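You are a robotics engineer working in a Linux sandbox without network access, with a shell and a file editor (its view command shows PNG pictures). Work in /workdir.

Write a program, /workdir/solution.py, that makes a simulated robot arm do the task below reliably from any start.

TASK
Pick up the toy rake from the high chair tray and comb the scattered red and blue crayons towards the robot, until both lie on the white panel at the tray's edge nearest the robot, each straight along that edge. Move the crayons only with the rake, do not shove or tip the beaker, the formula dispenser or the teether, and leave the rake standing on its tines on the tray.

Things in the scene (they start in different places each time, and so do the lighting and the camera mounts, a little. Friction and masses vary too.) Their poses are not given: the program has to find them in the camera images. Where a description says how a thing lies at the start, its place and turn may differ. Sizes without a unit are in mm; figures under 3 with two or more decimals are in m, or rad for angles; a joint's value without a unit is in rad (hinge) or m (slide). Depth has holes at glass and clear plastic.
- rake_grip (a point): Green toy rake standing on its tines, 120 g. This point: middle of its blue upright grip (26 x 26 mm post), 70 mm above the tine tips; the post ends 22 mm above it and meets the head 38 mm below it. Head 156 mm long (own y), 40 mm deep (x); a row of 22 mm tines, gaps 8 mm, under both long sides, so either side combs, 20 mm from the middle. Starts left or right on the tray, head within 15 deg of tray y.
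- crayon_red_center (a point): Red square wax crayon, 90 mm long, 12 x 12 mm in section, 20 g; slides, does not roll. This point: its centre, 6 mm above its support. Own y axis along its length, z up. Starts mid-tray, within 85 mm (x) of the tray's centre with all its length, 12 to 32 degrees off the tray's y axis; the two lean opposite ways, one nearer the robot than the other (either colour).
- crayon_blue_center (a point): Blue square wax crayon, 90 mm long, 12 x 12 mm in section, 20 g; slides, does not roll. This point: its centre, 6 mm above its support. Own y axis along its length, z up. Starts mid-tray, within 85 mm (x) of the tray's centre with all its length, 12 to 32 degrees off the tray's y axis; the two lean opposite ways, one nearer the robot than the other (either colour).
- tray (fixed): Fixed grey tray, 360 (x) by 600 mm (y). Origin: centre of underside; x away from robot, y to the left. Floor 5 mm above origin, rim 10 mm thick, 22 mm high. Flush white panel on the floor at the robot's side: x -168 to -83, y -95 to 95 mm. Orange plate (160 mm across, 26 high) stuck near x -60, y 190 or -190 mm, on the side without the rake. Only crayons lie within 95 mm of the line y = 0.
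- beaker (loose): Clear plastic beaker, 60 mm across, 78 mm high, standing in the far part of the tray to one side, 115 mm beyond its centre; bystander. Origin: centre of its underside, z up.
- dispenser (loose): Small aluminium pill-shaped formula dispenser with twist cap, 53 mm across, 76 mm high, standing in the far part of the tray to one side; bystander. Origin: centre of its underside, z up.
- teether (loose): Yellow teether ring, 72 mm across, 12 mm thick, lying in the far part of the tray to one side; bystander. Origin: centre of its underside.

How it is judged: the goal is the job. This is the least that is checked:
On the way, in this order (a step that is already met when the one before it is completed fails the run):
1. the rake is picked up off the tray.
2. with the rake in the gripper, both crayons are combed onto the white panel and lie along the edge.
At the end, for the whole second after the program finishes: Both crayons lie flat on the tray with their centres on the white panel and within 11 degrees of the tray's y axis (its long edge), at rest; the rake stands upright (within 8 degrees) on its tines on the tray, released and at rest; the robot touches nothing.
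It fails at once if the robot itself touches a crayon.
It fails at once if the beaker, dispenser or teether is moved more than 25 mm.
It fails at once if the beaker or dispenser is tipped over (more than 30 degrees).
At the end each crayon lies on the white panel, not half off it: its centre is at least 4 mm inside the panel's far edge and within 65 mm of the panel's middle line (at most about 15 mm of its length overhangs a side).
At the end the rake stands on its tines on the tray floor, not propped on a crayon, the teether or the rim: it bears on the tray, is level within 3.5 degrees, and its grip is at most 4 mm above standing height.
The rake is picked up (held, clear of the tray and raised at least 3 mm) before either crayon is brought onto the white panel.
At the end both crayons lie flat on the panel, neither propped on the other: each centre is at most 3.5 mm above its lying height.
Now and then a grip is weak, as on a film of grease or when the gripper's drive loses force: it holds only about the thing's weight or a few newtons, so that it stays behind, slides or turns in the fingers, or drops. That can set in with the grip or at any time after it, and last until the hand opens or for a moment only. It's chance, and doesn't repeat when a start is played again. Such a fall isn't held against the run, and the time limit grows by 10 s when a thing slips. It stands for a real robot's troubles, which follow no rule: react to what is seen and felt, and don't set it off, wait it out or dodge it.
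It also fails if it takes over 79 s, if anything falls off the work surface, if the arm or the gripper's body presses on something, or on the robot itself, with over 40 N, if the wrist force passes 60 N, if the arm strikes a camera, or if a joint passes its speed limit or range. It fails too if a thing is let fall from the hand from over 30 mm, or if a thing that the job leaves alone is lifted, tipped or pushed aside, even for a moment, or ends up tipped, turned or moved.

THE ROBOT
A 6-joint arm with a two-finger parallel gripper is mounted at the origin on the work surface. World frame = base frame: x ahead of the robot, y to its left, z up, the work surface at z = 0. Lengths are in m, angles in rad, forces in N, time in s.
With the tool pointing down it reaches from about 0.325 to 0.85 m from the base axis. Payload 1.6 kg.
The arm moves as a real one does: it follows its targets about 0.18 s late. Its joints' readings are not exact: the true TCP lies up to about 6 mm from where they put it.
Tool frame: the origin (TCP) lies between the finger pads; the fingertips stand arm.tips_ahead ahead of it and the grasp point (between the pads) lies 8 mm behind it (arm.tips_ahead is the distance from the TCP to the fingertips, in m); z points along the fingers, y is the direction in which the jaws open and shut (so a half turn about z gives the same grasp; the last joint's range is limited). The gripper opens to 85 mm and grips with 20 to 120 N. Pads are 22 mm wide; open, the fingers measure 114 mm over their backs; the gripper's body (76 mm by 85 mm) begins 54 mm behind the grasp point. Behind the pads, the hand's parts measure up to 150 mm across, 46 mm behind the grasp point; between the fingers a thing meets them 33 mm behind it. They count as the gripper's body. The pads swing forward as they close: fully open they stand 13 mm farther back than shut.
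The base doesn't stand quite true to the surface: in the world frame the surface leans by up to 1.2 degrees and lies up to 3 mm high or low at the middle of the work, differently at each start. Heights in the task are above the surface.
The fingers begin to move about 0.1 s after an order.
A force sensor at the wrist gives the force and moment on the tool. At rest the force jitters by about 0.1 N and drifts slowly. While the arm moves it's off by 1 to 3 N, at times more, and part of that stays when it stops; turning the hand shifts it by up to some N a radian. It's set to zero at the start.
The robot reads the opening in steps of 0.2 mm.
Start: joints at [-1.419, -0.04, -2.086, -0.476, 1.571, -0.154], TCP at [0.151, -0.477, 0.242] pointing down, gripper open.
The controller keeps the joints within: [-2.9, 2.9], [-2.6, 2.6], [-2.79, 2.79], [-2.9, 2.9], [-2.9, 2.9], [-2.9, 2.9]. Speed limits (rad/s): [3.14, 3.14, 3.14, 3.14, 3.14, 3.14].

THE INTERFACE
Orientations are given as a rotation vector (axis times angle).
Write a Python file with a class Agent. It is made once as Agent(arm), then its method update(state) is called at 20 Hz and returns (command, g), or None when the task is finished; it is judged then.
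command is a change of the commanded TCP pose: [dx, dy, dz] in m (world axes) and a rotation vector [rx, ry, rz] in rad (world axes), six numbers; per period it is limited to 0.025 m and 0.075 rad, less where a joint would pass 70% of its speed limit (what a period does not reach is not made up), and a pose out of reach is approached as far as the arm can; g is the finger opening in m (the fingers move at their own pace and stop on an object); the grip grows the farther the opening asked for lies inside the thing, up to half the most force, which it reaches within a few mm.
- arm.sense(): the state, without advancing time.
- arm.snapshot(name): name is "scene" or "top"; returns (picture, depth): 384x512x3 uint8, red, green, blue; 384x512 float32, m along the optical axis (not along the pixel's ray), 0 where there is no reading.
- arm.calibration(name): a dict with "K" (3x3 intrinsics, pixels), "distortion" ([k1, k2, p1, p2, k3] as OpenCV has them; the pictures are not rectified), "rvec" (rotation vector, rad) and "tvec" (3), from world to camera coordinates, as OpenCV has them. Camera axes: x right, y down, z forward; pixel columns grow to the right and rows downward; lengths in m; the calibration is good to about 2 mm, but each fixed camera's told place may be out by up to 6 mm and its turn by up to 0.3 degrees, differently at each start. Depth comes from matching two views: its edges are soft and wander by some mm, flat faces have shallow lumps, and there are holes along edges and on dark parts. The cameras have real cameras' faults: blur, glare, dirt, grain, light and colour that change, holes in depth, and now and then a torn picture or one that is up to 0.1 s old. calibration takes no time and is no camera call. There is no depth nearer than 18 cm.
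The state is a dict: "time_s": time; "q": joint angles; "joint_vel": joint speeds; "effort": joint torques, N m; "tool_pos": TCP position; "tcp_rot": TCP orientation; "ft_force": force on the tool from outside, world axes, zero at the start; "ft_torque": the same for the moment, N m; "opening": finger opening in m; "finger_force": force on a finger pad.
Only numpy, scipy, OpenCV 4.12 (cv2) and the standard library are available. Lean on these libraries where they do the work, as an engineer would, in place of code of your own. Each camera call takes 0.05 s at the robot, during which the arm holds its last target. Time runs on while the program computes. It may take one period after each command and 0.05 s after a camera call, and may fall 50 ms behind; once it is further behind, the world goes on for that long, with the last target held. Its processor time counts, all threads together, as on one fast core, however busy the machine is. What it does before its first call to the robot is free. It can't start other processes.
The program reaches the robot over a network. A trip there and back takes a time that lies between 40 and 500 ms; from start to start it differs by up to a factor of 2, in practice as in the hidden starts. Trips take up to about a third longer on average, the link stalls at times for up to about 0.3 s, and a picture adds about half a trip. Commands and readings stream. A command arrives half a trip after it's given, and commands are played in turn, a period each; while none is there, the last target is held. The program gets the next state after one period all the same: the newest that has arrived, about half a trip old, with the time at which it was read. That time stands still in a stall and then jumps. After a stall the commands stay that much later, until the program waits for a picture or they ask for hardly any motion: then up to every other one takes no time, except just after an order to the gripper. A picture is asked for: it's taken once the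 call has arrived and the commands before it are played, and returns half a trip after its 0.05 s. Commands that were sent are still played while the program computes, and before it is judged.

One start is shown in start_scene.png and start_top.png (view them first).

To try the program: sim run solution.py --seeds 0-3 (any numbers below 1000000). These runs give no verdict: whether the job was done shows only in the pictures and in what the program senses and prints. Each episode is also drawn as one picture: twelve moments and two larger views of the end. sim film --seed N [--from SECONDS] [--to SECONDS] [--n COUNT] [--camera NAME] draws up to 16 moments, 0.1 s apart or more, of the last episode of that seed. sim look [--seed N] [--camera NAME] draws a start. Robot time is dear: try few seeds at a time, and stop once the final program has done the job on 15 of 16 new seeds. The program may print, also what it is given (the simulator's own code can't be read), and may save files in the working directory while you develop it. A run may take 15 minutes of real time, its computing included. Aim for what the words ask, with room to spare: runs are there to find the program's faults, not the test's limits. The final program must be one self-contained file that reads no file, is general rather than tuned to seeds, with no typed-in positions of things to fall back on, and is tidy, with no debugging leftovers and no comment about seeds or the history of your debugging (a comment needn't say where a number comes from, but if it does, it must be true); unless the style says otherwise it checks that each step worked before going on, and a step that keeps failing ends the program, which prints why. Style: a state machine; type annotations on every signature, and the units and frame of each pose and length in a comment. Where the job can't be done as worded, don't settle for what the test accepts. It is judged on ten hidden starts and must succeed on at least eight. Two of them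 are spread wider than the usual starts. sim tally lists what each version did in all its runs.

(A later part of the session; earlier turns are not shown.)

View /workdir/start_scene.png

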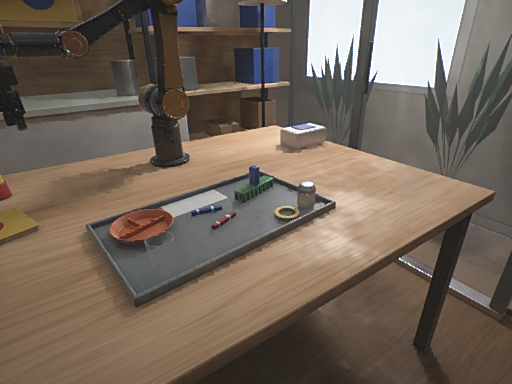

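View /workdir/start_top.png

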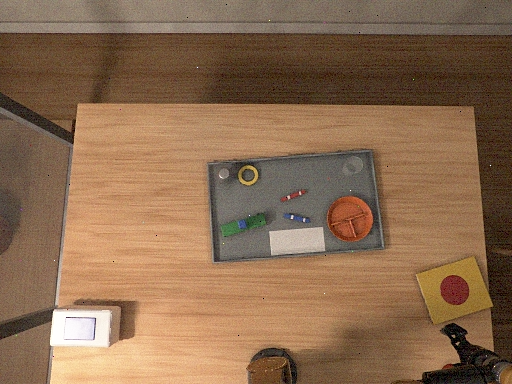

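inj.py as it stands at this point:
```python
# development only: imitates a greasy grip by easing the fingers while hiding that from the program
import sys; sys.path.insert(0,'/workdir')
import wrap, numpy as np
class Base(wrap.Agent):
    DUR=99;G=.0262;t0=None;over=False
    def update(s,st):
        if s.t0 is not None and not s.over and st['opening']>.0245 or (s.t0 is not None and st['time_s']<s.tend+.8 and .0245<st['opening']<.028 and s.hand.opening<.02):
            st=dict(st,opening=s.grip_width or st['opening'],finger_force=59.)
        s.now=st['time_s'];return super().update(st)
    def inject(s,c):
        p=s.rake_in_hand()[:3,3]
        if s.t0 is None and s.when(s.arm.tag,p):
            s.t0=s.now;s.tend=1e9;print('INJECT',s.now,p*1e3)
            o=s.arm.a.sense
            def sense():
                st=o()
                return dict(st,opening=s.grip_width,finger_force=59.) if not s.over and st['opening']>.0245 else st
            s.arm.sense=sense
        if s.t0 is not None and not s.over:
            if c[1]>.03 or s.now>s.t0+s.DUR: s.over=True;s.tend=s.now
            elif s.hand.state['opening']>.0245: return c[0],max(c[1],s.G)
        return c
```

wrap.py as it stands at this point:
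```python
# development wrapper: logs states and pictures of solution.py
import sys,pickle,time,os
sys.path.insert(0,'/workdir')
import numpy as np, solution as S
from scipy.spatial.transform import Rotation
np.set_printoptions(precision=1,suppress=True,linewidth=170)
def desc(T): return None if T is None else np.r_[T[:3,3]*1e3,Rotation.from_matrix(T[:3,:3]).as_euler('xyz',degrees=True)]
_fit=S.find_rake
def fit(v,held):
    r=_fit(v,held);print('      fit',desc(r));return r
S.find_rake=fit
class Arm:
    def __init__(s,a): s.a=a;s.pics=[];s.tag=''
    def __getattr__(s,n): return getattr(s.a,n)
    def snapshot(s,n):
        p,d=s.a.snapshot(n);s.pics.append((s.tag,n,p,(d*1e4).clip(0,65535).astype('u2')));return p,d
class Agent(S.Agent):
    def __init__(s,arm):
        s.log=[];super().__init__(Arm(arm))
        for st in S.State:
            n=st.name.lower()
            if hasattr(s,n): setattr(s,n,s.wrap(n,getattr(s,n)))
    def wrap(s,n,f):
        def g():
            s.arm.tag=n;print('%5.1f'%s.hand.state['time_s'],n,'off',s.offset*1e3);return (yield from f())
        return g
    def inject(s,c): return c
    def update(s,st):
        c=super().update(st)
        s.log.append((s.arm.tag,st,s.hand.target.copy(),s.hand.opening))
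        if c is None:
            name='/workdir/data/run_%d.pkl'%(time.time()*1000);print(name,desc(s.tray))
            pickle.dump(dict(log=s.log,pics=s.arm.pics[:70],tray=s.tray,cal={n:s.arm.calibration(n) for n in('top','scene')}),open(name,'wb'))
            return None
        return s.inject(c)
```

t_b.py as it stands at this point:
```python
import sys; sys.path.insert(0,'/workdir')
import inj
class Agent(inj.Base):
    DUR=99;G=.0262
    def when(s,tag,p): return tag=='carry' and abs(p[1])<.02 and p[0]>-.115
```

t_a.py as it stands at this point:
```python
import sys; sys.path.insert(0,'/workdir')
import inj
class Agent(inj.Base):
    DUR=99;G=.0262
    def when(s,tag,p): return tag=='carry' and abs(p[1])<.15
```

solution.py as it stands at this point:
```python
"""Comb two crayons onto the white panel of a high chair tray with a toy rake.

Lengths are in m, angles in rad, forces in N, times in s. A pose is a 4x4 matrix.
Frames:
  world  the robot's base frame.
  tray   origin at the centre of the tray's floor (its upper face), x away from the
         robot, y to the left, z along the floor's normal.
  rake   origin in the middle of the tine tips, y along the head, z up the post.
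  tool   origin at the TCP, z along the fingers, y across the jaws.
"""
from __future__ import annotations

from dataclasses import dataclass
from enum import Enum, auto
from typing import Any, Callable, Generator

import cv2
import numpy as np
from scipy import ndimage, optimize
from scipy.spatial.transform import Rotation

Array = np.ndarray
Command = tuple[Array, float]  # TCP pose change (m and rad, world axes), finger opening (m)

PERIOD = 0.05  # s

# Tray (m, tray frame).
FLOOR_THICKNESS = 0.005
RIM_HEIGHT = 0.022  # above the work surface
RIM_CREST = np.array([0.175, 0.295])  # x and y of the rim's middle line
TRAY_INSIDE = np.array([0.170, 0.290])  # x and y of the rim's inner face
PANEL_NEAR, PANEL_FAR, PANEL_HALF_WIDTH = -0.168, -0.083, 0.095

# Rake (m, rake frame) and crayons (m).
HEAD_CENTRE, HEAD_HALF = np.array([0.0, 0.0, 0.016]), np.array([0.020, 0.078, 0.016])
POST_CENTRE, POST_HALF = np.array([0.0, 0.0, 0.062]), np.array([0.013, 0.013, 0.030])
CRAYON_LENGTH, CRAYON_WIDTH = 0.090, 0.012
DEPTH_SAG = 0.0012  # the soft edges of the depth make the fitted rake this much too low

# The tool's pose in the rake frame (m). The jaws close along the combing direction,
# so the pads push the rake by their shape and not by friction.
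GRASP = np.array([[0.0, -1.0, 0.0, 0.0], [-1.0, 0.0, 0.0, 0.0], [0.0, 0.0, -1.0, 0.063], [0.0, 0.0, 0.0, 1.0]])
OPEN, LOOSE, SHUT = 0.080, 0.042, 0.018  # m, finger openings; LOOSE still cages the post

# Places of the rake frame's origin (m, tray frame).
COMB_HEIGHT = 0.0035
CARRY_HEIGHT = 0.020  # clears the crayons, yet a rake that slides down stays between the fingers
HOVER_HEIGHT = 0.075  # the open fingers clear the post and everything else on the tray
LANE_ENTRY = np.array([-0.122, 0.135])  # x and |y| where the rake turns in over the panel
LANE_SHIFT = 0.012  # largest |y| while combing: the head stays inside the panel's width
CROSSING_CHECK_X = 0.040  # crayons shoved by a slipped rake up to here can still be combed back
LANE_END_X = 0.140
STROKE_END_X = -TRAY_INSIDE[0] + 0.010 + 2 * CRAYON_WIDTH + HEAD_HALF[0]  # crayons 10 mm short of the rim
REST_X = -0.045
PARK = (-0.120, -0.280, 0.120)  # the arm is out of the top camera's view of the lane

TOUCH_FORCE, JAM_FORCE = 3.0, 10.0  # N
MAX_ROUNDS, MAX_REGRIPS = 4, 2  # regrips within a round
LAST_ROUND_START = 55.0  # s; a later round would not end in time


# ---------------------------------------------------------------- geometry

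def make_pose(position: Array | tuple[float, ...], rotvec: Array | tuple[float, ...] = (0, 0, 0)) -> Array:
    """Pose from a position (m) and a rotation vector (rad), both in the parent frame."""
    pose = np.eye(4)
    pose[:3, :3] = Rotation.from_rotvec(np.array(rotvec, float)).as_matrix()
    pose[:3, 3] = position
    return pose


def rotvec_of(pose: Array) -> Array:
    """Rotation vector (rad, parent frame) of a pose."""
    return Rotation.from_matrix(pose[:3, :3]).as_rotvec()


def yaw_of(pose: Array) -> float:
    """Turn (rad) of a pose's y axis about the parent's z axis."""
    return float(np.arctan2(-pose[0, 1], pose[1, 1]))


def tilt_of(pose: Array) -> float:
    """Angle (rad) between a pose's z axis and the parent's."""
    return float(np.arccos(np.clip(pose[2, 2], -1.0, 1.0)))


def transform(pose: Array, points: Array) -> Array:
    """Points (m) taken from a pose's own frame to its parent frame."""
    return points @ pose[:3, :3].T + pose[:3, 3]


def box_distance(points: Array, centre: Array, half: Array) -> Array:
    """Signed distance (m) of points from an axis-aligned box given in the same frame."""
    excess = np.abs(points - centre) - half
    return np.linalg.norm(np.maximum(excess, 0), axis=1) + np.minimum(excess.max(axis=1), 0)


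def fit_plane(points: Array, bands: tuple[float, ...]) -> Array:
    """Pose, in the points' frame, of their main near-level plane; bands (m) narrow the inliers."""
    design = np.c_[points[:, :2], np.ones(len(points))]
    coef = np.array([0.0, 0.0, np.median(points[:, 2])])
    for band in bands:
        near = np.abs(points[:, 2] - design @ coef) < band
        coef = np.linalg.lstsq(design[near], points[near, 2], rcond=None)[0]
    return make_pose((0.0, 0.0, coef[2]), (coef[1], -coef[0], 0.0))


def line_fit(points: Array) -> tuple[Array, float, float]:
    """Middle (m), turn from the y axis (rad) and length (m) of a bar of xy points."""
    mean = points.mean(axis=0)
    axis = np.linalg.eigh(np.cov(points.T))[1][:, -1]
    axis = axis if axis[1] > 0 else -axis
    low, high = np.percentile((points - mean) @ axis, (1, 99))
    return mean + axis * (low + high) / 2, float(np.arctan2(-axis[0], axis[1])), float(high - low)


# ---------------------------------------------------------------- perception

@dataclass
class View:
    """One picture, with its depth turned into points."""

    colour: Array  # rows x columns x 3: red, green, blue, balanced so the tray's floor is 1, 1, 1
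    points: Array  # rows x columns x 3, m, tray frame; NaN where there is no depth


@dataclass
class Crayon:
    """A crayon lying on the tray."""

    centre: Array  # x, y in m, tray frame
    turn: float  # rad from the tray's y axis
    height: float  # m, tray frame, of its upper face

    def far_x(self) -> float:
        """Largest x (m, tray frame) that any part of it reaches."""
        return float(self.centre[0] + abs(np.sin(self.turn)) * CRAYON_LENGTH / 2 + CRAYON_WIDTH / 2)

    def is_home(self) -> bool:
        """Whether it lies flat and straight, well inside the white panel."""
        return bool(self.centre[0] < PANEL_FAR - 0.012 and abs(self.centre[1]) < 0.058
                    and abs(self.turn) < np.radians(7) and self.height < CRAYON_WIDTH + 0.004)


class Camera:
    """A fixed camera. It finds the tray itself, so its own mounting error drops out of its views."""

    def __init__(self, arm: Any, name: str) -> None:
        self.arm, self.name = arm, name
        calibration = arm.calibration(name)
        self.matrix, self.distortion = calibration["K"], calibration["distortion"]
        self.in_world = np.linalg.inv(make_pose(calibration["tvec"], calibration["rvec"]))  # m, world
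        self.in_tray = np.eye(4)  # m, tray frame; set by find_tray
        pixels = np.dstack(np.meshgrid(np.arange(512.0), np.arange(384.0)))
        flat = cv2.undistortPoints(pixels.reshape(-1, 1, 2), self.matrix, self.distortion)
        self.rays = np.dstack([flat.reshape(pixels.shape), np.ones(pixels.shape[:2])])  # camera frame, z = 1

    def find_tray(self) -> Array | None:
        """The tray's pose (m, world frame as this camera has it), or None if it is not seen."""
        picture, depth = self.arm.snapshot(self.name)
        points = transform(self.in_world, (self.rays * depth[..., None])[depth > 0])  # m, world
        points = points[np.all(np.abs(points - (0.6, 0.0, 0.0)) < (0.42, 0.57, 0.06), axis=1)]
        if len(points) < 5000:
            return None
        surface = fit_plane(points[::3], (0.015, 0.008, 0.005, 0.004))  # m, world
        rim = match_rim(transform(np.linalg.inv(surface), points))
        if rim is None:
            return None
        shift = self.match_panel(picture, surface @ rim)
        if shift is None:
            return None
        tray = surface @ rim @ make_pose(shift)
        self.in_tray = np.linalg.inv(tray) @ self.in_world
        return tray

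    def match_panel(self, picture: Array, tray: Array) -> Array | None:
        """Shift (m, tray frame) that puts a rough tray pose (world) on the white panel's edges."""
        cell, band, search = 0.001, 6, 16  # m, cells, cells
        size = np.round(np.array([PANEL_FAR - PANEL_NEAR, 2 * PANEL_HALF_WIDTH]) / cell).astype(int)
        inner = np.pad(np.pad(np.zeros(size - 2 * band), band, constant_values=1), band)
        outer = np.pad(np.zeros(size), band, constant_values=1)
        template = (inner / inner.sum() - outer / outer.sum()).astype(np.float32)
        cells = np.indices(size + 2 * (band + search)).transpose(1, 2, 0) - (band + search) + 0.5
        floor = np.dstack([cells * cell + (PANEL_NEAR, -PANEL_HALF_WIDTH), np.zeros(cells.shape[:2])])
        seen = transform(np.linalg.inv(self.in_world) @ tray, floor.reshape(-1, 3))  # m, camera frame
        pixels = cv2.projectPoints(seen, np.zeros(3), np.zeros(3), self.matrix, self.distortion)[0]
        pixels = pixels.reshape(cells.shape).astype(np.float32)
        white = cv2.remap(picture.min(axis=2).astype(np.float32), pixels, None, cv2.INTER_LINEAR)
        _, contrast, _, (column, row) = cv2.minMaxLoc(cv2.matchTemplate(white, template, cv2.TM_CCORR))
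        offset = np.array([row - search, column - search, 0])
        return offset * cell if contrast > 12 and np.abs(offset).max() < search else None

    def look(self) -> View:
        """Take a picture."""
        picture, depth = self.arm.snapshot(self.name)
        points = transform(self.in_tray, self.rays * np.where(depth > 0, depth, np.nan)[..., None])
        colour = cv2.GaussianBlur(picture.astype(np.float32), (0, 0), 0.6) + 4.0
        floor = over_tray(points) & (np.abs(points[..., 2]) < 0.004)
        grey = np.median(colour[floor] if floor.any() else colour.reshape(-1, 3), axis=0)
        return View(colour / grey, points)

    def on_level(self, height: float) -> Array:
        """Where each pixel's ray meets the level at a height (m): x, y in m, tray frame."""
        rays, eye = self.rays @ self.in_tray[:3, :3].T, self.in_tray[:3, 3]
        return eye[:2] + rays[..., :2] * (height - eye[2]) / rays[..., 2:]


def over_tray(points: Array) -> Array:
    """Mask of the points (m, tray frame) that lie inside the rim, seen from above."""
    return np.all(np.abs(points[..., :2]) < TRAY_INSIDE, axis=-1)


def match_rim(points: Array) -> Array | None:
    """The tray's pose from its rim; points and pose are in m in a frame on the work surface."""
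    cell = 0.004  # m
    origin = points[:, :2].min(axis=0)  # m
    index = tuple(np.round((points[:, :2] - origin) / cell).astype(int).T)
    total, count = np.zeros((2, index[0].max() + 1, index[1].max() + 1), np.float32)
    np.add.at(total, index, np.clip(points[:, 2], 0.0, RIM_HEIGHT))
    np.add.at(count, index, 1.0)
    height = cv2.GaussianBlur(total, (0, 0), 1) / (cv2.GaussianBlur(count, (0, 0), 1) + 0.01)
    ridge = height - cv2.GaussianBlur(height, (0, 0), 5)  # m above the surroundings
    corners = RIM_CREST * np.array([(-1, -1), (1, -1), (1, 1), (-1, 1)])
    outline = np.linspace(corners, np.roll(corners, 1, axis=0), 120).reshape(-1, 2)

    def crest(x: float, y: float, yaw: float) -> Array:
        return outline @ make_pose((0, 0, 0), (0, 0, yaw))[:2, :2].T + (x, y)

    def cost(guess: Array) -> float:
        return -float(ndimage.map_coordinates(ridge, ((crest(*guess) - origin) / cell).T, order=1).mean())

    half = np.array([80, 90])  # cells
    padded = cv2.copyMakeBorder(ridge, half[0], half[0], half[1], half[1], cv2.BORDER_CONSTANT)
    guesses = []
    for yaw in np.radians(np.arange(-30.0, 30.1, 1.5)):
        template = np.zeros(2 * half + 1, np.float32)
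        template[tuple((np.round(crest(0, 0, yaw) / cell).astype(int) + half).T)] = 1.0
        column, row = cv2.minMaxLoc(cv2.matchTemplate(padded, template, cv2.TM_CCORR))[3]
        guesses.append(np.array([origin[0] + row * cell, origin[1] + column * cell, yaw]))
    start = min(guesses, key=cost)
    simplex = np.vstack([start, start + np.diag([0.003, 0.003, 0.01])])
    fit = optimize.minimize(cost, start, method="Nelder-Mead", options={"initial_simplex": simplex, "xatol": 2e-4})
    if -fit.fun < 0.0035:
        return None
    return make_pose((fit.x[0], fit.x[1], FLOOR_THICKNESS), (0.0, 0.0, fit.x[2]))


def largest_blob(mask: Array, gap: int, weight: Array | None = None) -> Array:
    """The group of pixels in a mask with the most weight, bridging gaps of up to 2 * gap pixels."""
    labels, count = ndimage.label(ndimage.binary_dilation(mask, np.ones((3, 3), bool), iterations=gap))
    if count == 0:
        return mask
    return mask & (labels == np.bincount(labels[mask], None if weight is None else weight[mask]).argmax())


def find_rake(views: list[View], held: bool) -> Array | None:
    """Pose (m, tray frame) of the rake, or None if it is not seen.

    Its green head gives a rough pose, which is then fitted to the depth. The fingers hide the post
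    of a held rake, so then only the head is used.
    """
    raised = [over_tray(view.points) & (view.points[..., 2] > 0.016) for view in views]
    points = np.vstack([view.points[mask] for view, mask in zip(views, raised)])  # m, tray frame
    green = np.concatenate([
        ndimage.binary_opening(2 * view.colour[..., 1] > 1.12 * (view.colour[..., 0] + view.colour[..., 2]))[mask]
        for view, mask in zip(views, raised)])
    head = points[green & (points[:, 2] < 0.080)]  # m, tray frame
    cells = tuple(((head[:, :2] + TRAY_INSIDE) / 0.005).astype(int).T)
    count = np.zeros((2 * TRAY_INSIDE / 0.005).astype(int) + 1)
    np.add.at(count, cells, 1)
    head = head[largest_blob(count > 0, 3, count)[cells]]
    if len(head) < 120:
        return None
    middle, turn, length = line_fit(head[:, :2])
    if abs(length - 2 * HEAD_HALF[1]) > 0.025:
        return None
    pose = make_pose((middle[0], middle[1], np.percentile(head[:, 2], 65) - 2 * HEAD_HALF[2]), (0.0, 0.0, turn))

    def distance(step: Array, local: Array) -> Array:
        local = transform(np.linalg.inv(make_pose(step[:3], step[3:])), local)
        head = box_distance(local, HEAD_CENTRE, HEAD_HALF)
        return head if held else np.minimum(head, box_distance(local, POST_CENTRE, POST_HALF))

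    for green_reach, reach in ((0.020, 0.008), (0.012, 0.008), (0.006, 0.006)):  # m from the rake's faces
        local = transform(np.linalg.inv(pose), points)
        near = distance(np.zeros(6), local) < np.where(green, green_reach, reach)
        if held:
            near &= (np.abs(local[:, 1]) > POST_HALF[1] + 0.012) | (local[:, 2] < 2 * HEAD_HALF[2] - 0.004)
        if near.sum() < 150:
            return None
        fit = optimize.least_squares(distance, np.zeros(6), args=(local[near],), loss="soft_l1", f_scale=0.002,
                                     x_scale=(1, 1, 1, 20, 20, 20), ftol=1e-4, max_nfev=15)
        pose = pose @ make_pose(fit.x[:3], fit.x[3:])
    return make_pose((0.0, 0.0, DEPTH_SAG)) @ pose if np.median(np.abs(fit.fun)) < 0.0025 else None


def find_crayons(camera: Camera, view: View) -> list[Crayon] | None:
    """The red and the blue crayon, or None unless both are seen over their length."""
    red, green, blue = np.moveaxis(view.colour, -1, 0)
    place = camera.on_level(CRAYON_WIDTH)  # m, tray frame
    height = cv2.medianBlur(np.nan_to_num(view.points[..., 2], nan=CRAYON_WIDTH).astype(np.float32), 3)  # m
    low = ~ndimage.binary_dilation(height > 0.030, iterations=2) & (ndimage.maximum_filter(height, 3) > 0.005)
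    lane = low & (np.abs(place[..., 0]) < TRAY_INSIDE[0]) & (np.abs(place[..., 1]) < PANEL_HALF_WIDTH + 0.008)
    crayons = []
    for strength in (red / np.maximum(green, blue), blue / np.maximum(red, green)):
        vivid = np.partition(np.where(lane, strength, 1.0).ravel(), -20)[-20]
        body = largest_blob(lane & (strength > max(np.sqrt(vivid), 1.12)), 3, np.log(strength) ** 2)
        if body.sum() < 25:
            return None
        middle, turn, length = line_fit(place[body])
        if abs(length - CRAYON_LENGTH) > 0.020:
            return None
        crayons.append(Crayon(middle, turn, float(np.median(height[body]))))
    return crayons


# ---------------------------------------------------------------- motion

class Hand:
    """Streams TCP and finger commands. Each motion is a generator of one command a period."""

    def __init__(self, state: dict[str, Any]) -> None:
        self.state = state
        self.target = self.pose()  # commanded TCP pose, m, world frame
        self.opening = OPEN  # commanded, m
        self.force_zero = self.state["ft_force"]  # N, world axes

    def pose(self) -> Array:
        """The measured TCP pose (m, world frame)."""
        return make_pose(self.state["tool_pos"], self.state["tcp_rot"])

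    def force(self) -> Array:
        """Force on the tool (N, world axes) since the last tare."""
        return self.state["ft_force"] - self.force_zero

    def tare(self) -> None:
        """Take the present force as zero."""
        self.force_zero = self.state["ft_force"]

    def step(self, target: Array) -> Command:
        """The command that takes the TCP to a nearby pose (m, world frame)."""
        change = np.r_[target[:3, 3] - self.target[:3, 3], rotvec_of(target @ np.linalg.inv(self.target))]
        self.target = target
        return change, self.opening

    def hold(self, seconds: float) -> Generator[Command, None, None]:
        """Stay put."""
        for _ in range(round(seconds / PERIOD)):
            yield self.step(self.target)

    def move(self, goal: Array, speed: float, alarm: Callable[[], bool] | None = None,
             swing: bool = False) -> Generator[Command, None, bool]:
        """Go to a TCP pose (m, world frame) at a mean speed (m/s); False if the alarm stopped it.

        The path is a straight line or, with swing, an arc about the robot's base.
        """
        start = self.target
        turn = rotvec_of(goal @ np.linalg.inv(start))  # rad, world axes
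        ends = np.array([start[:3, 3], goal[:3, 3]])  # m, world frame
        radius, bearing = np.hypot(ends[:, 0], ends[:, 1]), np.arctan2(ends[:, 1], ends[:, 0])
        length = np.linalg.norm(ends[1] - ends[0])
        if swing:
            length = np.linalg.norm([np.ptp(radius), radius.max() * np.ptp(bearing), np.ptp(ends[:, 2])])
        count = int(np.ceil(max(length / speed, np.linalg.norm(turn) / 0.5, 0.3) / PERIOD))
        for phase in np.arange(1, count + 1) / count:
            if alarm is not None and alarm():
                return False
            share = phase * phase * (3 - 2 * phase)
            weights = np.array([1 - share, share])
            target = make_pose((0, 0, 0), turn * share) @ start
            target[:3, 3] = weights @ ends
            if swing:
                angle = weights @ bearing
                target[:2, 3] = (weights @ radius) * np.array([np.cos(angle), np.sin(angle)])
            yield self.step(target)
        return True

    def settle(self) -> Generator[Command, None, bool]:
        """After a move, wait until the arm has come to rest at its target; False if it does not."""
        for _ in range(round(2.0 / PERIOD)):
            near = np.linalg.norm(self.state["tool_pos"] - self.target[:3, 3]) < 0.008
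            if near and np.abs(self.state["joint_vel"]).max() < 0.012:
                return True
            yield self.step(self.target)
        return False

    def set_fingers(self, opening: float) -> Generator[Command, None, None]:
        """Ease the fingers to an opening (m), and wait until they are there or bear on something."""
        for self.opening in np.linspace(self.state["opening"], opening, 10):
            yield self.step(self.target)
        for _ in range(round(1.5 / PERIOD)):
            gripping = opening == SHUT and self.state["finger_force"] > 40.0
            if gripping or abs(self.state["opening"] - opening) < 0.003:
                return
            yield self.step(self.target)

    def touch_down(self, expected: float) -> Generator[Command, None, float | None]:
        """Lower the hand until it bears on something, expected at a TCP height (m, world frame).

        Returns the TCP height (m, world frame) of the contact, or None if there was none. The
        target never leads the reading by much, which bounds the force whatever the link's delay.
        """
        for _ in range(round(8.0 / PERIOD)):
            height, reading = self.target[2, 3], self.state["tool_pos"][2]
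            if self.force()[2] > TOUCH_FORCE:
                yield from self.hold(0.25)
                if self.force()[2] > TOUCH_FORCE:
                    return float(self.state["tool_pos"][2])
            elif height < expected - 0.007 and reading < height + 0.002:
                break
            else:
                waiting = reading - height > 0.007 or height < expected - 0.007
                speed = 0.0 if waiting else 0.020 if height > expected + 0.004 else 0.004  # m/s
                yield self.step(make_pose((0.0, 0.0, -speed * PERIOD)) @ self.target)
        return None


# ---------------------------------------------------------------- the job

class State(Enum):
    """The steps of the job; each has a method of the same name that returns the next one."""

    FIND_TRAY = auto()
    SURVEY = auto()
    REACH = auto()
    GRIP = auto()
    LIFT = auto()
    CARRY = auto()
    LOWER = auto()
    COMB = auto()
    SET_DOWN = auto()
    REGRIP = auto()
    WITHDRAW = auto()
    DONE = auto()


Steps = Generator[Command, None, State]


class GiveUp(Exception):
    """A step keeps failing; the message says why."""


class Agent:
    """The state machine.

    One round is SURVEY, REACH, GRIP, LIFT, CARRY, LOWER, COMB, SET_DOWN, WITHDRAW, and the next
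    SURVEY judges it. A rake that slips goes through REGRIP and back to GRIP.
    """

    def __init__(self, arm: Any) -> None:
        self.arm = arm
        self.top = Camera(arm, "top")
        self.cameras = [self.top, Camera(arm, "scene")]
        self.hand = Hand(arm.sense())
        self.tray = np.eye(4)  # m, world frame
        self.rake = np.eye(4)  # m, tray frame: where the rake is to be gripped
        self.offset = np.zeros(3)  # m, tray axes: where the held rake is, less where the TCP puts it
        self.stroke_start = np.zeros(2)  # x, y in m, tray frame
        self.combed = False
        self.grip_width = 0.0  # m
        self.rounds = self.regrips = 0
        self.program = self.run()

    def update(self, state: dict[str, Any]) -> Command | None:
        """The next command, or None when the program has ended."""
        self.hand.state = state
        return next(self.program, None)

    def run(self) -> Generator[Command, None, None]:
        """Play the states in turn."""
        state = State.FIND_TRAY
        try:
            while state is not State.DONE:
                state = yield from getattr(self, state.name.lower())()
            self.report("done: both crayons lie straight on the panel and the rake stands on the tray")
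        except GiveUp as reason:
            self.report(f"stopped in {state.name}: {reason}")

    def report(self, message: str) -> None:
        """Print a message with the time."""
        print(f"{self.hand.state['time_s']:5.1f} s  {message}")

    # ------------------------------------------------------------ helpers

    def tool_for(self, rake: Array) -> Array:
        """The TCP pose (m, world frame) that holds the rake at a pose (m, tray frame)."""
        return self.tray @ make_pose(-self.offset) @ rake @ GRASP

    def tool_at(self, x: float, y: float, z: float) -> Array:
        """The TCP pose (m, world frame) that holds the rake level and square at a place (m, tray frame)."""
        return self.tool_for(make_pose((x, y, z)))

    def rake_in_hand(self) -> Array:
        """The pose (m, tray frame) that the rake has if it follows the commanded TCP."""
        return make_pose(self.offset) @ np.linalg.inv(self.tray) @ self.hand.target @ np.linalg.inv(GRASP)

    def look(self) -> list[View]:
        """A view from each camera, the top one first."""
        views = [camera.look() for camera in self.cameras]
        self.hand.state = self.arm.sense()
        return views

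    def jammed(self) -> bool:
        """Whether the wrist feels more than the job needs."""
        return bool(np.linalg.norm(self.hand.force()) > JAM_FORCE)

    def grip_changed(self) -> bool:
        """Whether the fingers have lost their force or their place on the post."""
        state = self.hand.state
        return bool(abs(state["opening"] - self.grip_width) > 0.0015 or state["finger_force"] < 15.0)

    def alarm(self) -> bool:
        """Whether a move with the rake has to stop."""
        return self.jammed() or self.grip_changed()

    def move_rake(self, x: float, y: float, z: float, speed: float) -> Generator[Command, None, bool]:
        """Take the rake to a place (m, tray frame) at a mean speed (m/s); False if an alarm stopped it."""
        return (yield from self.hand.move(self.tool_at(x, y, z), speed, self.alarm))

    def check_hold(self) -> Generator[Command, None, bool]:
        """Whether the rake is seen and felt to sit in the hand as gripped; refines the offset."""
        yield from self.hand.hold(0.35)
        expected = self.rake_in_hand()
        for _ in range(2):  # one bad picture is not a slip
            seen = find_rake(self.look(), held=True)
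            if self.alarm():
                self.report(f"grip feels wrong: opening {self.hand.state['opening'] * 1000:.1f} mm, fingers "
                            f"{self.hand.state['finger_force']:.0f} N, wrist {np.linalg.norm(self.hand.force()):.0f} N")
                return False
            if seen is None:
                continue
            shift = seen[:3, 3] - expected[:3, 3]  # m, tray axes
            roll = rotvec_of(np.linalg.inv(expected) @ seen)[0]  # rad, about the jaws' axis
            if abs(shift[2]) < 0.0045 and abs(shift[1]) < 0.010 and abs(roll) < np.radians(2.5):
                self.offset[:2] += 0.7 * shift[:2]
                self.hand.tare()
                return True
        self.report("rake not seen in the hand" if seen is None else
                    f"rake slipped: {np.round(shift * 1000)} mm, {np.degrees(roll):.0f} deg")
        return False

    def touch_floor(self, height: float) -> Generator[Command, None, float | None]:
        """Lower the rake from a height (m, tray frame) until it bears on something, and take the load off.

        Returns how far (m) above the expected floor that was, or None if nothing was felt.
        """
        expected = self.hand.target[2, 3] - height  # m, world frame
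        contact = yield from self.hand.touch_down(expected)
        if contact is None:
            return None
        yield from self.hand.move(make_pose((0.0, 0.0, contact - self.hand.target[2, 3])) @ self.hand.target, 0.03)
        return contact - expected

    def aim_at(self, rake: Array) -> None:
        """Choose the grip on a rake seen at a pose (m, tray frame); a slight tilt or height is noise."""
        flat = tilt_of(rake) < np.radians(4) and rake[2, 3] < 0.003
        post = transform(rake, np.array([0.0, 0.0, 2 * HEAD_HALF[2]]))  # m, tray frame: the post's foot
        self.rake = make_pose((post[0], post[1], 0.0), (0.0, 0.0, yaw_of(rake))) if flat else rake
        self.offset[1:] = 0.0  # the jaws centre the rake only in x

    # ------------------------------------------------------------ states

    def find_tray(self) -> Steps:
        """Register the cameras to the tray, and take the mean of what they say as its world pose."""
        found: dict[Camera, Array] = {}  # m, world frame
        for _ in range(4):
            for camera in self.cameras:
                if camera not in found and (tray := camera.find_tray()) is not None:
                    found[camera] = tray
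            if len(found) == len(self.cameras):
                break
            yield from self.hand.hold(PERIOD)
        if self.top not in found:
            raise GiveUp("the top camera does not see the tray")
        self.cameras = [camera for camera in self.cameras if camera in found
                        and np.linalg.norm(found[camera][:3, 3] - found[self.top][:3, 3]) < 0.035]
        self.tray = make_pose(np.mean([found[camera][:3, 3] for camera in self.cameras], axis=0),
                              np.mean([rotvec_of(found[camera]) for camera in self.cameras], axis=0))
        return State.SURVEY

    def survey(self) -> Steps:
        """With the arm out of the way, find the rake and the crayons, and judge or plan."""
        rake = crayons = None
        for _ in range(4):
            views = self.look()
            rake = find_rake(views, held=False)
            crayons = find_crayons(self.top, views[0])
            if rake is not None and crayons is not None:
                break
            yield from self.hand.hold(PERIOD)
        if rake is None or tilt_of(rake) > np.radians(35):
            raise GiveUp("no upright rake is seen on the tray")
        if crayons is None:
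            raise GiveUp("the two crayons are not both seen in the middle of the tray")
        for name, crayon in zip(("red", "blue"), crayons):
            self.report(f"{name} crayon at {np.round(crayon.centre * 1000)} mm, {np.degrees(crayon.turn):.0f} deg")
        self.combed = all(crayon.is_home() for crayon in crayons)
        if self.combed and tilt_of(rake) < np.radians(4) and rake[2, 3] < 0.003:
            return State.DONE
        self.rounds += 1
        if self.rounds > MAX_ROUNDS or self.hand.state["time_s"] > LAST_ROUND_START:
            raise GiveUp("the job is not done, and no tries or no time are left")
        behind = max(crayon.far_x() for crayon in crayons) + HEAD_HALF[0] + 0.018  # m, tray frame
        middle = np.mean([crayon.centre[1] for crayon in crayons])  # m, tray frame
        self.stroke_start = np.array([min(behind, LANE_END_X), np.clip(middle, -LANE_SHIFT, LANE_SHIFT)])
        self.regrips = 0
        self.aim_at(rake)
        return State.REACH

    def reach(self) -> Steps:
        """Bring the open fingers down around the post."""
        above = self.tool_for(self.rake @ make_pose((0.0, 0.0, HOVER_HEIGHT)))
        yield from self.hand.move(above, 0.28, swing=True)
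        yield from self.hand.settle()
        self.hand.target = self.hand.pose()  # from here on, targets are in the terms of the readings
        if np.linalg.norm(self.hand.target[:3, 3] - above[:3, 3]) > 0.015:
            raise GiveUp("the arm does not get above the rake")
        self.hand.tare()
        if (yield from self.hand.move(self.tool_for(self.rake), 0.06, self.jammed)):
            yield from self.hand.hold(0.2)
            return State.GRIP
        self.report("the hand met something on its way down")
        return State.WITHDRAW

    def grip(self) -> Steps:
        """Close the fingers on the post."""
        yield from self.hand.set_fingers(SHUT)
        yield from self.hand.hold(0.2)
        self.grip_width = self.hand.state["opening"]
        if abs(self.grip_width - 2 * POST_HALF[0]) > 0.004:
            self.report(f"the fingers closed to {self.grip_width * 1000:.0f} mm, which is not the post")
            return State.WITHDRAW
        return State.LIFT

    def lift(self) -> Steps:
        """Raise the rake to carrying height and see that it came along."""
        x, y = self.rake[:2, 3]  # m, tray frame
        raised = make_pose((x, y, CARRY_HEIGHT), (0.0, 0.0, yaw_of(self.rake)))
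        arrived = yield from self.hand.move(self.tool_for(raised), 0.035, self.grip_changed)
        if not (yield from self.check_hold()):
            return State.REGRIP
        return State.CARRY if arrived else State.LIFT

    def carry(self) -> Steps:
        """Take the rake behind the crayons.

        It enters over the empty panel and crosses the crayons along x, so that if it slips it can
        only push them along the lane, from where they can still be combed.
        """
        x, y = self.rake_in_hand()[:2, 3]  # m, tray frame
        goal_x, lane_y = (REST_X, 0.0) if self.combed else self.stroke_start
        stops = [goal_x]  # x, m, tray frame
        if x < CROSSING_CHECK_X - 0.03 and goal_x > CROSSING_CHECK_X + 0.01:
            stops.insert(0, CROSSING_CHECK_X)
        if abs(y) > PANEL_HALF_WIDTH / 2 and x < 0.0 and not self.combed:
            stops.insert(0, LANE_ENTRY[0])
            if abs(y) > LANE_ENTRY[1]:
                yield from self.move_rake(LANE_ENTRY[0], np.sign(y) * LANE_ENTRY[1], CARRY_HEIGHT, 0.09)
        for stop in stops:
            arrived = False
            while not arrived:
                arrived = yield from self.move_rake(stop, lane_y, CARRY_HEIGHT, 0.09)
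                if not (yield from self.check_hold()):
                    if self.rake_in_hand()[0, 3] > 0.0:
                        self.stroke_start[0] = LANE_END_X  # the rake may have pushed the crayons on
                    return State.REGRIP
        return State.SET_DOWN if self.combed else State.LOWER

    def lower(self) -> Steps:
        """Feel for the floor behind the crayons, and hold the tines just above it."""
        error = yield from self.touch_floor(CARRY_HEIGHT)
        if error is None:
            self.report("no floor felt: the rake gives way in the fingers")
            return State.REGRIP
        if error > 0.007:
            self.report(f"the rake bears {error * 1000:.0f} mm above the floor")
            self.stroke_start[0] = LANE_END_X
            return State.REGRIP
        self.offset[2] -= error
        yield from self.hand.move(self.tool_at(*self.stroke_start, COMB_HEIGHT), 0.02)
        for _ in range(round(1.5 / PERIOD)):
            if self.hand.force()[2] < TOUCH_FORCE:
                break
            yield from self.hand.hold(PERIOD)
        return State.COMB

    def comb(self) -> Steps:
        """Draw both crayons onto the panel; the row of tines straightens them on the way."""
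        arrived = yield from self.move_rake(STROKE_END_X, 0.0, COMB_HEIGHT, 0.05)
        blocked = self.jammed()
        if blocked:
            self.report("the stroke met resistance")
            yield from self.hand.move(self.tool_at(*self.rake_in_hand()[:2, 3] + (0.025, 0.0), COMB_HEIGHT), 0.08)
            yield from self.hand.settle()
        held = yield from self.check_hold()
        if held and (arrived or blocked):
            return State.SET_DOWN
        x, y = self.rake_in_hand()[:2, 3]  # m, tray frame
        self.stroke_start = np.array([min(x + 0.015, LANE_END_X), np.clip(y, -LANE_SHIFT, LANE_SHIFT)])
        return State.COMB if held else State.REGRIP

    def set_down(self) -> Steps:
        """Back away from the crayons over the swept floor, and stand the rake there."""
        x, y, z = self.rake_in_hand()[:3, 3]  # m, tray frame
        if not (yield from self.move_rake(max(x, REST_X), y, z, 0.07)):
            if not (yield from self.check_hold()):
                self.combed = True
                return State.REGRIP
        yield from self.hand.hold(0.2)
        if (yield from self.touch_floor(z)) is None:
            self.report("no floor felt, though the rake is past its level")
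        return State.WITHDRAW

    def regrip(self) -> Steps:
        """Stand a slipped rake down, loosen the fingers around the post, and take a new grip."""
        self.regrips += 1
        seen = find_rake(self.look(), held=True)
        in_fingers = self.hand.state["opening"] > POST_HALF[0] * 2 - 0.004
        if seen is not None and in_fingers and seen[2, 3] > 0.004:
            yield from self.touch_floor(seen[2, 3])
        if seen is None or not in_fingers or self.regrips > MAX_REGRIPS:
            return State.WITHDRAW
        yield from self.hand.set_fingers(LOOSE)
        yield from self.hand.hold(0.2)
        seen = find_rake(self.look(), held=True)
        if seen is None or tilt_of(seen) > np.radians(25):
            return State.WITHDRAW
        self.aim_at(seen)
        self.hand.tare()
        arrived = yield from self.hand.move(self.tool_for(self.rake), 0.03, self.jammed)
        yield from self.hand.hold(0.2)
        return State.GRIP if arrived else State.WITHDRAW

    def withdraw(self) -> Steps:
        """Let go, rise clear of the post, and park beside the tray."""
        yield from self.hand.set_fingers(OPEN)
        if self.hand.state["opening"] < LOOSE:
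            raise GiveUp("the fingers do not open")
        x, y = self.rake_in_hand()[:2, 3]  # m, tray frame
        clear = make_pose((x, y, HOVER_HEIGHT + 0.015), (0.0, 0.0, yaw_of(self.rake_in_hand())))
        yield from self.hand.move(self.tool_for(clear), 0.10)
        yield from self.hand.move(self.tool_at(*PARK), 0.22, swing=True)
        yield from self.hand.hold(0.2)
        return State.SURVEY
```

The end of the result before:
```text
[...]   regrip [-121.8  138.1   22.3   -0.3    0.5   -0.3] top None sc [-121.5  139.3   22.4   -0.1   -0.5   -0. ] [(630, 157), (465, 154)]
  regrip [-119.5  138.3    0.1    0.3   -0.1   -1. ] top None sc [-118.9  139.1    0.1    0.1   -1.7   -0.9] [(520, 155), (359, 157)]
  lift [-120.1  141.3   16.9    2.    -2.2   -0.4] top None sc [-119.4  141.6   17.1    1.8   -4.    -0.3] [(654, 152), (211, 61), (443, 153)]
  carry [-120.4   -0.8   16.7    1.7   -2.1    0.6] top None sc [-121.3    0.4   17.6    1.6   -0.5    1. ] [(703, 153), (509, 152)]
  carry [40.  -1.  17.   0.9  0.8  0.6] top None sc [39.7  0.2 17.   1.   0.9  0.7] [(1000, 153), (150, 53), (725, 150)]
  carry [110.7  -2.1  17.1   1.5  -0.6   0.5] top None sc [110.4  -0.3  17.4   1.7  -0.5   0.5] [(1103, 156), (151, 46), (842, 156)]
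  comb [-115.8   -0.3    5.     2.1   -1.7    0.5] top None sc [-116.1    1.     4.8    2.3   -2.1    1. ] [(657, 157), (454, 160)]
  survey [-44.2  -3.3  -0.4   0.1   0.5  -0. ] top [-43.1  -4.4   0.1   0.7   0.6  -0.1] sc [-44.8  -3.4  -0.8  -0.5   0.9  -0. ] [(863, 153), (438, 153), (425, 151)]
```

```bash
cd /workdir; python3 - <<'E'
s=open('solution.py').read()
def rep(a,b):
    global s
    assert a in s,a
    s=s.replace(a,b)
a=s.index("def find_rake");b=s.index("    def distance(step")
s=s[:a]+'''def guess_rake(green: Array, expected: Array | None) -> Array | None:
    """Rough pose of the rake from green points above the floor; all in m, tray frame.

    A partly hidden head is taken to be over its expected place if what shows of it agrees.
    """
    cell = 0.005  # m
    cells = tuple(((green[:, :2] + TRAY_INSIDE) / cell).astype(int).T)
    count = np.zeros((2 * TRAY_INSIDE / cell).astype(int) + 1)
    np.add.at(count, cells, 1)
    head = green[largest_blob(count > 0, 3, count)[cells]]
    if len(head) < 60:
        return None
    middle, turn, length = line_fit(head[:, :2])
    if not -0.020 < length - 2 * HEAD_HALF[1] < 0.045:
        if expected is None:
            return None
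        outside = np.abs(transform(np.linalg.inv(expected), head)[:, :2]) - HEAD_HALF[:2]  # m, rake frame
        if np.percentile(outside.max(axis=1), 85) > 0.012:
            return None
        middle, turn = expected[:2, 3], yaw_of(expected)
    return make_pose((middle[0], middle[1], np.percentile(head[:, 2], 65) - 2 * HEAD_HALF[2]), (0.0, 0.0, turn))


def find_rake(views: list[View], in_hand: Array | None = None) -> Array | None:
    """Pose (m, tray frame) of the rake fitted to the depth, or None if it is not seen.

    in_hand is the pose (m, tray frame) expected of a rake between the fingers. They hide its post,
    so then only the head is fitted.
    """
    held = in_hand is not None
    raised = [over_tray(view.points) & (view.points[..., 2] > 0.016) for view in views]
    points = np.vstack([view.points[mask] for view, mask in zip(views, raised)])  # m, tray frame
    green = np.concatenate([view.green()[mask] for view, mask in zip(views, raised)])
    pose = guess_rake(points[green & (points[:, 2] < 0.080)], in_hand)
    if pose is None:
        return None

'''+s[b:]
rep('''NaN where there is no depth
''','''NaN where there is no depth

    def green(self) -> Array:
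        """Mask of the pixels that have the colour of the rake's head."""
        red, green, blue = np.moveaxis(self.colour, -1, 0)
        return ndimage.binary_opening(2 * green > 1.12 * (red + blue))
''')
rep('''def find_crayons(''','''def stands_on_floor(rake: Array) -> bool:
    """Whether a seen rake (m, tray frame) is on its tines; propped on anything, it would be higher."""
    return bool(rake[2, 3] < 0.003 and tilt_of(rake) < np.radians(6))


def find_crayons(''')
rep("find_rake(views, held=False)","find_rake(views)")
rep('''            seen = find_rake(self.look(), held=True)
            if self.alarm''','''            seen = find_rake(self.look(), expected)
            if self.alarm''')
rep("if self.combed and tilt_of(rake) < np.radians(4) and rake[2, 3] < 0.003:","if self.combed and stands_on_floor(rake):")
rep('''; a slight tilt or height is noise."""
        flat = tilt_of(rake) < np.radians(4) and rake[2, 3] < 0.003
''','''; if it stands, its tilt is noise."""
''')
rep('''        self.rake = make_pose((post[0], post[1], 0.0), (0.0, 0.0, yaw_of(rake))) if flat else rake
''','''        level = make_pose((post[0], post[1], 0.0), (0.0, 0.0, yaw_of(rake)))  # m, tray frame
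        self.rake = level if stands_on_floor(rake) else rake
''')
rep("DEPTH_SAG = 0.0012  # the soft edges of the depth make the fitted rake this much too low","DEPTH_SAG = 0.0012  # a fit to the depth puts the rake about this much too low")
rep('''        points = points[np.all(np.abs(points - (0.6, 0.0, 0.0)) < (0.42, 0.57, 0.06), axis=1)]
''','''        points = points[np.all((points > SEARCH_BOX[0]) & (points < SEARCH_BOX[1]), axis=1)]
''')
rep('''PERIOD = 0.05  # s
''','''PERIOD = 0.05  # s
SEARCH_BOX = np.array([(0.15, -0.62, -0.06), (1.05, 0.62, 0.06)])  # m, world: the work surface ahead of the robot
''')
rep("MAX_ROUNDS, MAX_REGRIPS = 4, 2  # regrips within a round","MAX_ROUNDS = 4\nMAX_REGRIPS = 2  # within a round\nMAX_VISITS = 10  # to any one state")
rep("from dataclasses import","from collections import Counter\nfrom dataclasses import")
rep('''        state = State.FIND_TRAY
        try:
            while state is not State.DONE:
''','''        state = State.FIND_TRAY
        visits: Counter[State] = Counter()
        try:
            while state is not State.DONE:
                visits[state] += 1
                if visits[state] > MAX_VISITS:
                    raise GiveUp("this step keeps failing")
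''')
a=s.index("        for stop in stops:");b=s.index("        return State.SET_DOWN if self.combed")
s=s[:a]+'''        for stop in stops:
            arrived = yield from self.move_rake(stop, lane_y, CARRY_HEIGHT, 0.09)
            if not (yield from self.check_hold()):
                if self.rake_in_hand()[0, 3] > max(x, 0.0) + 0.020:
                    self.stroke_start[0] = LANE_END_X  # the rake may have pushed the crayons on
                return State.REGRIP
            if not arrived:
                return State.CARRY
'''+s[b:]
rep("if self.rake_in_hand()[0, 3] > max(x, 0.0) + 0.020:","if self.rake_in_hand()[0, 3] > x + 0.020:")
rep('''            self.stroke_start[0] = LANE_END_X
            return State.REGRIP
        self.offset[2] -= error
''','''            yield from self.hand.move(self.tool_at(*self.stroke_start, CARRY_HEIGHT), 0.035)
            yield from self.hand.settle()
            self.combed = self.stroke_start[0] >= LANE_END_X  # no room left: stand the rake down and look
            self.stroke_start[0] = LANE_END_X
            return State.CARRY
        self.offset[2] -= error
''')
s=s.replace("self.combed = False\n","self.to_rest = False  # whether the rake is only to be stood down, with no stroke\n").replace("self.combed","self.to_rest")
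rep('''        self.to_rest = all(crayon.is_home() for crayon in crayons)
        if self.to_rest and stands_on_floor(rake):''','''        combed = all(crayon.is_home() for crayon in crayons)
        if combed and stands_on_floor(rake):''')
rep('''        self.regrips = 0
        self.aim_at''','''        self.to_rest, self.regrips = combed, 0
        self.aim_at''')
a=s.index("        seen = find_rake(self.look(), held=True)\n        in_fingers");b=s.index("        self.aim_at(seen)")
s=s[:a]+'''        seen = self.see_between_fingers()
        if seen is None or self.hand.state["opening"] < 2 * POST_HALF[0] - 0.004:
            return State.WITHDRAW
        if seen[2, 3] > 0.005:
            yield from self.touch_floor(seen[2, 3])
        if self.regrips > MAX_REGRIPS:
            return State.WITHDRAW
        yield from self.hand.set_fingers(LOOSE)
        seen = self.see_between_fingers()
        if seen is None:
            return State.WITHDRAW
'''+s[b:]
rep('''    def touch_floor(''','''    def see_between_fingers(self) -> Array | None:
        """The rake's pose (m, tray frame) if it is seen with its post between the fingers, else None."""
        expected = self.rake_in_hand()
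        for _ in range(2):
            seen = find_rake(self.look(), expected)
            if seen is not None and tilt_of(seen) < np.radians(25):
                apart = (seen @ GRASP - expected @ GRASP)[:2, 3]  # m, tray axes
                if np.linalg.norm(apart) < POST_HALF[1] + 0.012:
                    return seen
        return None

    def touch_floor(''')
open('solution.py','w').write(s)
w=open('wrap.py').read()
w=w.replace("def fit(v,held):","def fit(v,held=None):")
open('wrap.py','w').write(w)
E
mkdir -p data/old; mv data/run* data/old
mk(){ printf "import sys; sys.path.insert(0,'/workdir')\nimport inj\nclass Agent(inj.Base):\n    DUR=$3;G=$4\n    def when(s,tag,p): return $2\n" > t_$1.py; }
mk a "tag=='carry' and abs(p[1])<.15" 1.6 .0265
mk b "tag=='lower'" 99 .0262
mk c "tag=='carry' and abs(p[1])<.02 and p[0]>.039" 99 .0262
mk d "tag=='comb' and p[0]<0" 99 .0262
i=14; for k in a b c d; do sim run t_$k.py --seeds $i > o_$k.txt 2>&1 & i=$((i+1)); done; wait; cat o_?.txt
```

```text
seed 14: ran (48.38 s, 0.26 s of it while the program computed)
  peaks (forces smoothed over 0.04 s; joint_speed as a share of its limit): {'wrist_N': 17.26, 'joint_speed': 0.36}
  printed:
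      0.0 find_tray off [0. 0. 0.]
      0.0 survey off [0. 0. 0.]
          fit [ -60.  -189.6    0.6    0.1   -0.4  -12.6]
      1.4 s  red crayon at [43. 13.] mm, 17 deg
      1.4 s  blue crayon at [-37.  -4.] mm, -23 deg
      1.4 reach off [0. 0. 0.]
      5.5 grip off [0. 0. 0.]
      6.5 lift off [0. 0. 0.]
          fit [ -65.2 -191.5   20.2   -0.1    0.1  -12.6]
      8.1 carry off [-3.5 -1.3  0. ]
    INJECT 8.65 [-106.9 -149.5   20. ]
          fit [-119.2 -136.    -0.    -0.2   -4.7    3.4]
     11.7 s  grip feels wrong: opening 18.0 mm, fingers 0 N, wrist 2 N
     11.7 regrip off [-3.5 -1.3  0. ]
          fit [-119.8 -135.7   -0.1    0.2   -1.7    1.7]
          fit [-119.  -135.7    0.1   -0.3   -3.2    2.6]
     13.1 withdraw off [-3.5 -1.3  0. ]
     16.3 survey off [-3.5 -1.3  0. ]
          fit [-119.5 -135.7    0.5    0.4   -1.8    3. ]
     17.1 s  red crayon at [43. 13.] mm, 17 deg
     17.1 s  blue crayon at [-37.  -4.] mm, -23 deg
     17.1 reach off [-3.5  0.   0. ]
     19.8 grip off [-3.5  0.   0. ]
     21.0 lift off [-3.5  0.   0. ]
          fit [-120.3 -136.5   20.3   -0.6   -2.4    3.4]
     22.7 carry off [-3.4 -0.4  0. ]
          fit [-124.9    5.2   20.9   -0.2    1.6   -0.4]
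          fit [41.3  5.7 19.9 -0.4 -2.6  1. ]
          fit [99.7  6.6 20.8  0.1 -2.5  1. ]
     30.4 lower off [-4.8  2.5  0. ]
     34.1 comb off [-4.8  2.5  0.4]
          fit [-115.5   -1.2    3.    -0.6   -4.2    0.2]
     39.6 set_down off [-4.4  1.7  0.4]
     42.8 withdraw off [-4.4  1.7  0.4]
     46.2 survey off [-4.4  1.7  0.4]
          fit [-41.9  -3.4  -0.7  -0.6  -1.2  -0.1]
     46.9 s  red crayon at [-139.    8.] mm, 1 deg
     46.9 s  blue crayon at [-152.   -9.] mm, -1 deg
     46.9 s  done: both crayons lie straight on the panel and the rake stands on the tray
    /workdir/data/run_1799218312201.pkl [508.1  67.7   5.7  -0.4  -0.4   6.3]
seed 14 drawn, picture: /workdir/pics/film_18_14.png
1 run
seed 15: ran (44.02 s, 0.24 s of it while the program computed)
  peaks (forces smoothed over 0.04 s; joint_speed as a share of its limit): {'wrist_N': 19.33, 'joint_speed': 0.34}
  printed:
      0.0 find_tray off [0. 0. 0.]
      0.0 survey off [0. 0. 0.]
          fit [ -59.1 -187.    -0.    -0.     0.5    9.6]
      1.4 s  red crayon at [-34. -14.] mm, 20 deg
      1.4 s  blue crayon at [36.  1.] mm, -25 deg
      1.4 reach off [0. 0. 0.]
      5.0 grip off [0. 0. 0.]
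      6.1 lift off [0. 0. 0.]
          fit [ -60.3 -185.    20.1    0.7    2.2   10.1]
      7.8 carry off [-1.   1.3  0. ]
          fit [-125.5  -10.8   20.7   -0.7   -0.    -0.8]
          fit [40.4 -4.4 19.9 -0.2 -0.2  0.1]
          fit [99.3 -3.2 20.   0.2 -0.2  0.4]
     16.0 lower off [-3.2  1.8  0. ]
    INJECT 15.2667 [99.3 -4.1 19. ]
     19.6 s  no floor felt: the rake gives way in the fingers
     19.6 regrip off [-3.2  1.8  0. ]
          fit [100.5  -4.   -0.2   0.1  -1.8   0.3]
          fit [100.2  -4.2   0.1   0.6  -1.3   0.1]
     22.4 grip off [-3.2  0.   0. ]
     23.2 lift off [-3.2  0.   0. ]
          fit [99.  -2.3 20.6  0.   0.8  0.7]
     24.9 carry off [-3.5  1.6  0. ]
          fit [100.1  -5.9  20.8  -0.2  -1.   -0.2]
     26.3 lower off [-3.   1.9  0. ]
     29.7 comb off [-3.   1.9  0.5]
          fit [-115.9   -2.4    3.4   -1.    -2.    -0.1]
     35.2 set_down off [-2.9  0.2  0.5]
     38.5 withdraw off [-2.9  0.2  0.5]
     41.9 survey off [-2.9  0.2  0.5]
          fit [-43.6  -2.5   0.1  -0.7   0.1   0. ]
     42.6 s  red crayon at [-154.  -13.] mm, -0 deg
     42.6 s  blue crayon at [-140.    3.] mm, 1 deg
     42.6 s  done: both crayons lie straight on the panel and the rake stands on the tray
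    /workdir/data/run_1799218290372.pkl [513.8 -76.7   0.8   1.    0.1  -8. ]
seed 15 drawn, picture: /workdir/pics/film_19_15.png
1 run
seed 16: ran (55.52 s, 0.16 s of it while the program computed)
  peaks (forces smoothed over 0.04 s; joint_speed as a share of its limit): {'wrist_N': 26.66, 'joint_speed': 0.3}
  printed:
      0.0 find_tray off [0. 0. 0.]
      0.0 survey off [0. 0. 0.]
          fit [-57.  182.9  -0.3  -0.1  -0.9   6.4]
      1.9 s  red crayon at [-38.  13.] mm, 25 deg
      1.9 s  blue crayon at [36. -3.] mm, -14 deg
      1.9 reach off [0. 0. 0.]
      6.6 grip off [0. 0. 0.]
      7.7 lift off [0. 0. 0.]
          fit [-60.3 184.8  19.2  -0.4  -3.5   6.2]
      9.6 carry off [-2.   1.3  0. ]
          fit [-122.3    3.7   20.1    0.7    1.    -0.5]
    INJECT 15.0083 [39.7  5.  20. ]
          fit [38.7  0.5 10.8 -4.3  2.7 -0.5]
          fit [38.8  0.7 10.  -4.8  0.9  0.1]
     17.4 s  rake slipped: [ -1.  -4. -10.] mm, -5 deg
     17.4 regrip off [-2.2  0.4  0. ]
          fit [39.8  0.3 10.5 -4.5  0.7 -0.7]
          fit [41.6 -0.7  9.1 -5.1  4.4 -0.5]
     21.8 grip off [-2.2  0.   0. ]
     22.8 lift off [-2.2  0.   0. ]
          fit [35.6  1.2 13.5  6.4  5.2 -6.1]
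          fit [35.8  0.7 13.   6.7  3.8 -6.3]
     25.4 s  rake slipped: [-6.  1. -7.] mm, 7 deg
     25.4 regrip off [-2.2  0.   0. ]
          fit [35.6  1.6 13.7  6.1  5.2 -6.8]
          fit [41.2 -5.1  0.8  0.1  1.4 -4. ]
     30.4 grip off [-2.2  0.   0. ]
     31.4 lift off [-2.2  0.   0. ]
          fit [41.8 -5.6 19.9 -0.  -0.2 -4.3]
     33.4 carry off [-2.4 -0.3  0. ]
          fit [139.4   6.2  20.2  -0.2   2.3  -0.5]
     35.9 lower off [-2.8  0.6  0. ]
     39.8 comb off [-2.8  0.6 -0.1]
          fit [-114.7   -1.4    2.6    0.3   -2.1   -0.3]
     46.2 set_down off [-1.9 -0.4 -0.1]
     49.5 withdraw off [-1.9 -0.4 -0.1]
     53.0 survey off [-1.9 -0.4 -0.1]
          fit [-43.4  -2.6   0.   -0.5  -0.1  -0.3]
     54.0 s  red crayon at [-154.   11.] mm, -2 deg
     54.0 s  blue crayon at [-140.   -8.] mm, -1 deg
     54.0 s  done: both crayons lie straight on the panel and the rake stands on the tray
    /workdir/data/run_1799218344853.pkl [ 550.5 -112.6    7.9   -0.5    0.2   -2.8]
seed 16 drawn, picture: /workdir/pics/film_20_16.png
1 run
seed 17: ran (37.16 s, 0.23 s of it while the program computed)
  peaks (forces smoothed over 0.04 s; joint_speed as a share of its limit): {'wrist_N': 14.58, 'joint_speed': 0.32}
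  printed:
      0.0 find_tray off [0. 0. 0.]
      0.0 survey off [0. 0. 0.]
          fit [ -54.3 -194.8    0.7    0.     0.9    3.5]
      1.8 s  red crayon at [-31.   8.] mm, 23 deg
      1.8 s  blue crayon at [ 44. -15.] mm, -29 deg
      1.8 reach off [0. 0. 0.]
      5.7 grip off [0. 0. 0.]
      6.9 lift off [0. 0. 0.]
          fit [ -55.3 -194.    20.7   -0.6   -1.2    3.3]
      8.8 carry off [-1.1  0.5  0. ]
          fit [-128.6   -3.1   20.7   -0.6    2.3    0.6]
          fit [40.9 -2.2 20.7  0.1 -0.2  1. ]
          fit [109.9  -3.   20.1  -0.2   0.9   0. ]
     17.9 lower off [-4.8  1.8  0. ]
     21.5 comb off [-4.8  1.8  0.4]
    INJECT 23.725 [-1.4 -1.7  3.5]
          fit [-116.8    0.2    0.1   -1.1   -0.7    0.2]
     27.3 set_down off [-5.4  1.9  0.4]
     31.2 s  no floor felt, though the rake is past its level
     31.2 withdraw off [-5.4  1.9  0.4]
     34.8 survey off [-5.4  1.9  0.4]
          fit [-43.8  -2.4   0.3   0.3   0.5   0.7]
     35.7 s  red crayon at [-154.   10.] mm, -1 deg
     35.7 s  blue crayon at [-140.  -17.] mm, -1 deg
     35.7 s  done: both crayons lie straight on the panel and the rake stands on the tray
    /workdir/data/run_1799218270352.pkl [534.    1.3   2.6   1.   -0.1  -2.2]
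seed 17 drawn, picture: /workdir/pics/film_17_17.png
1 run
```

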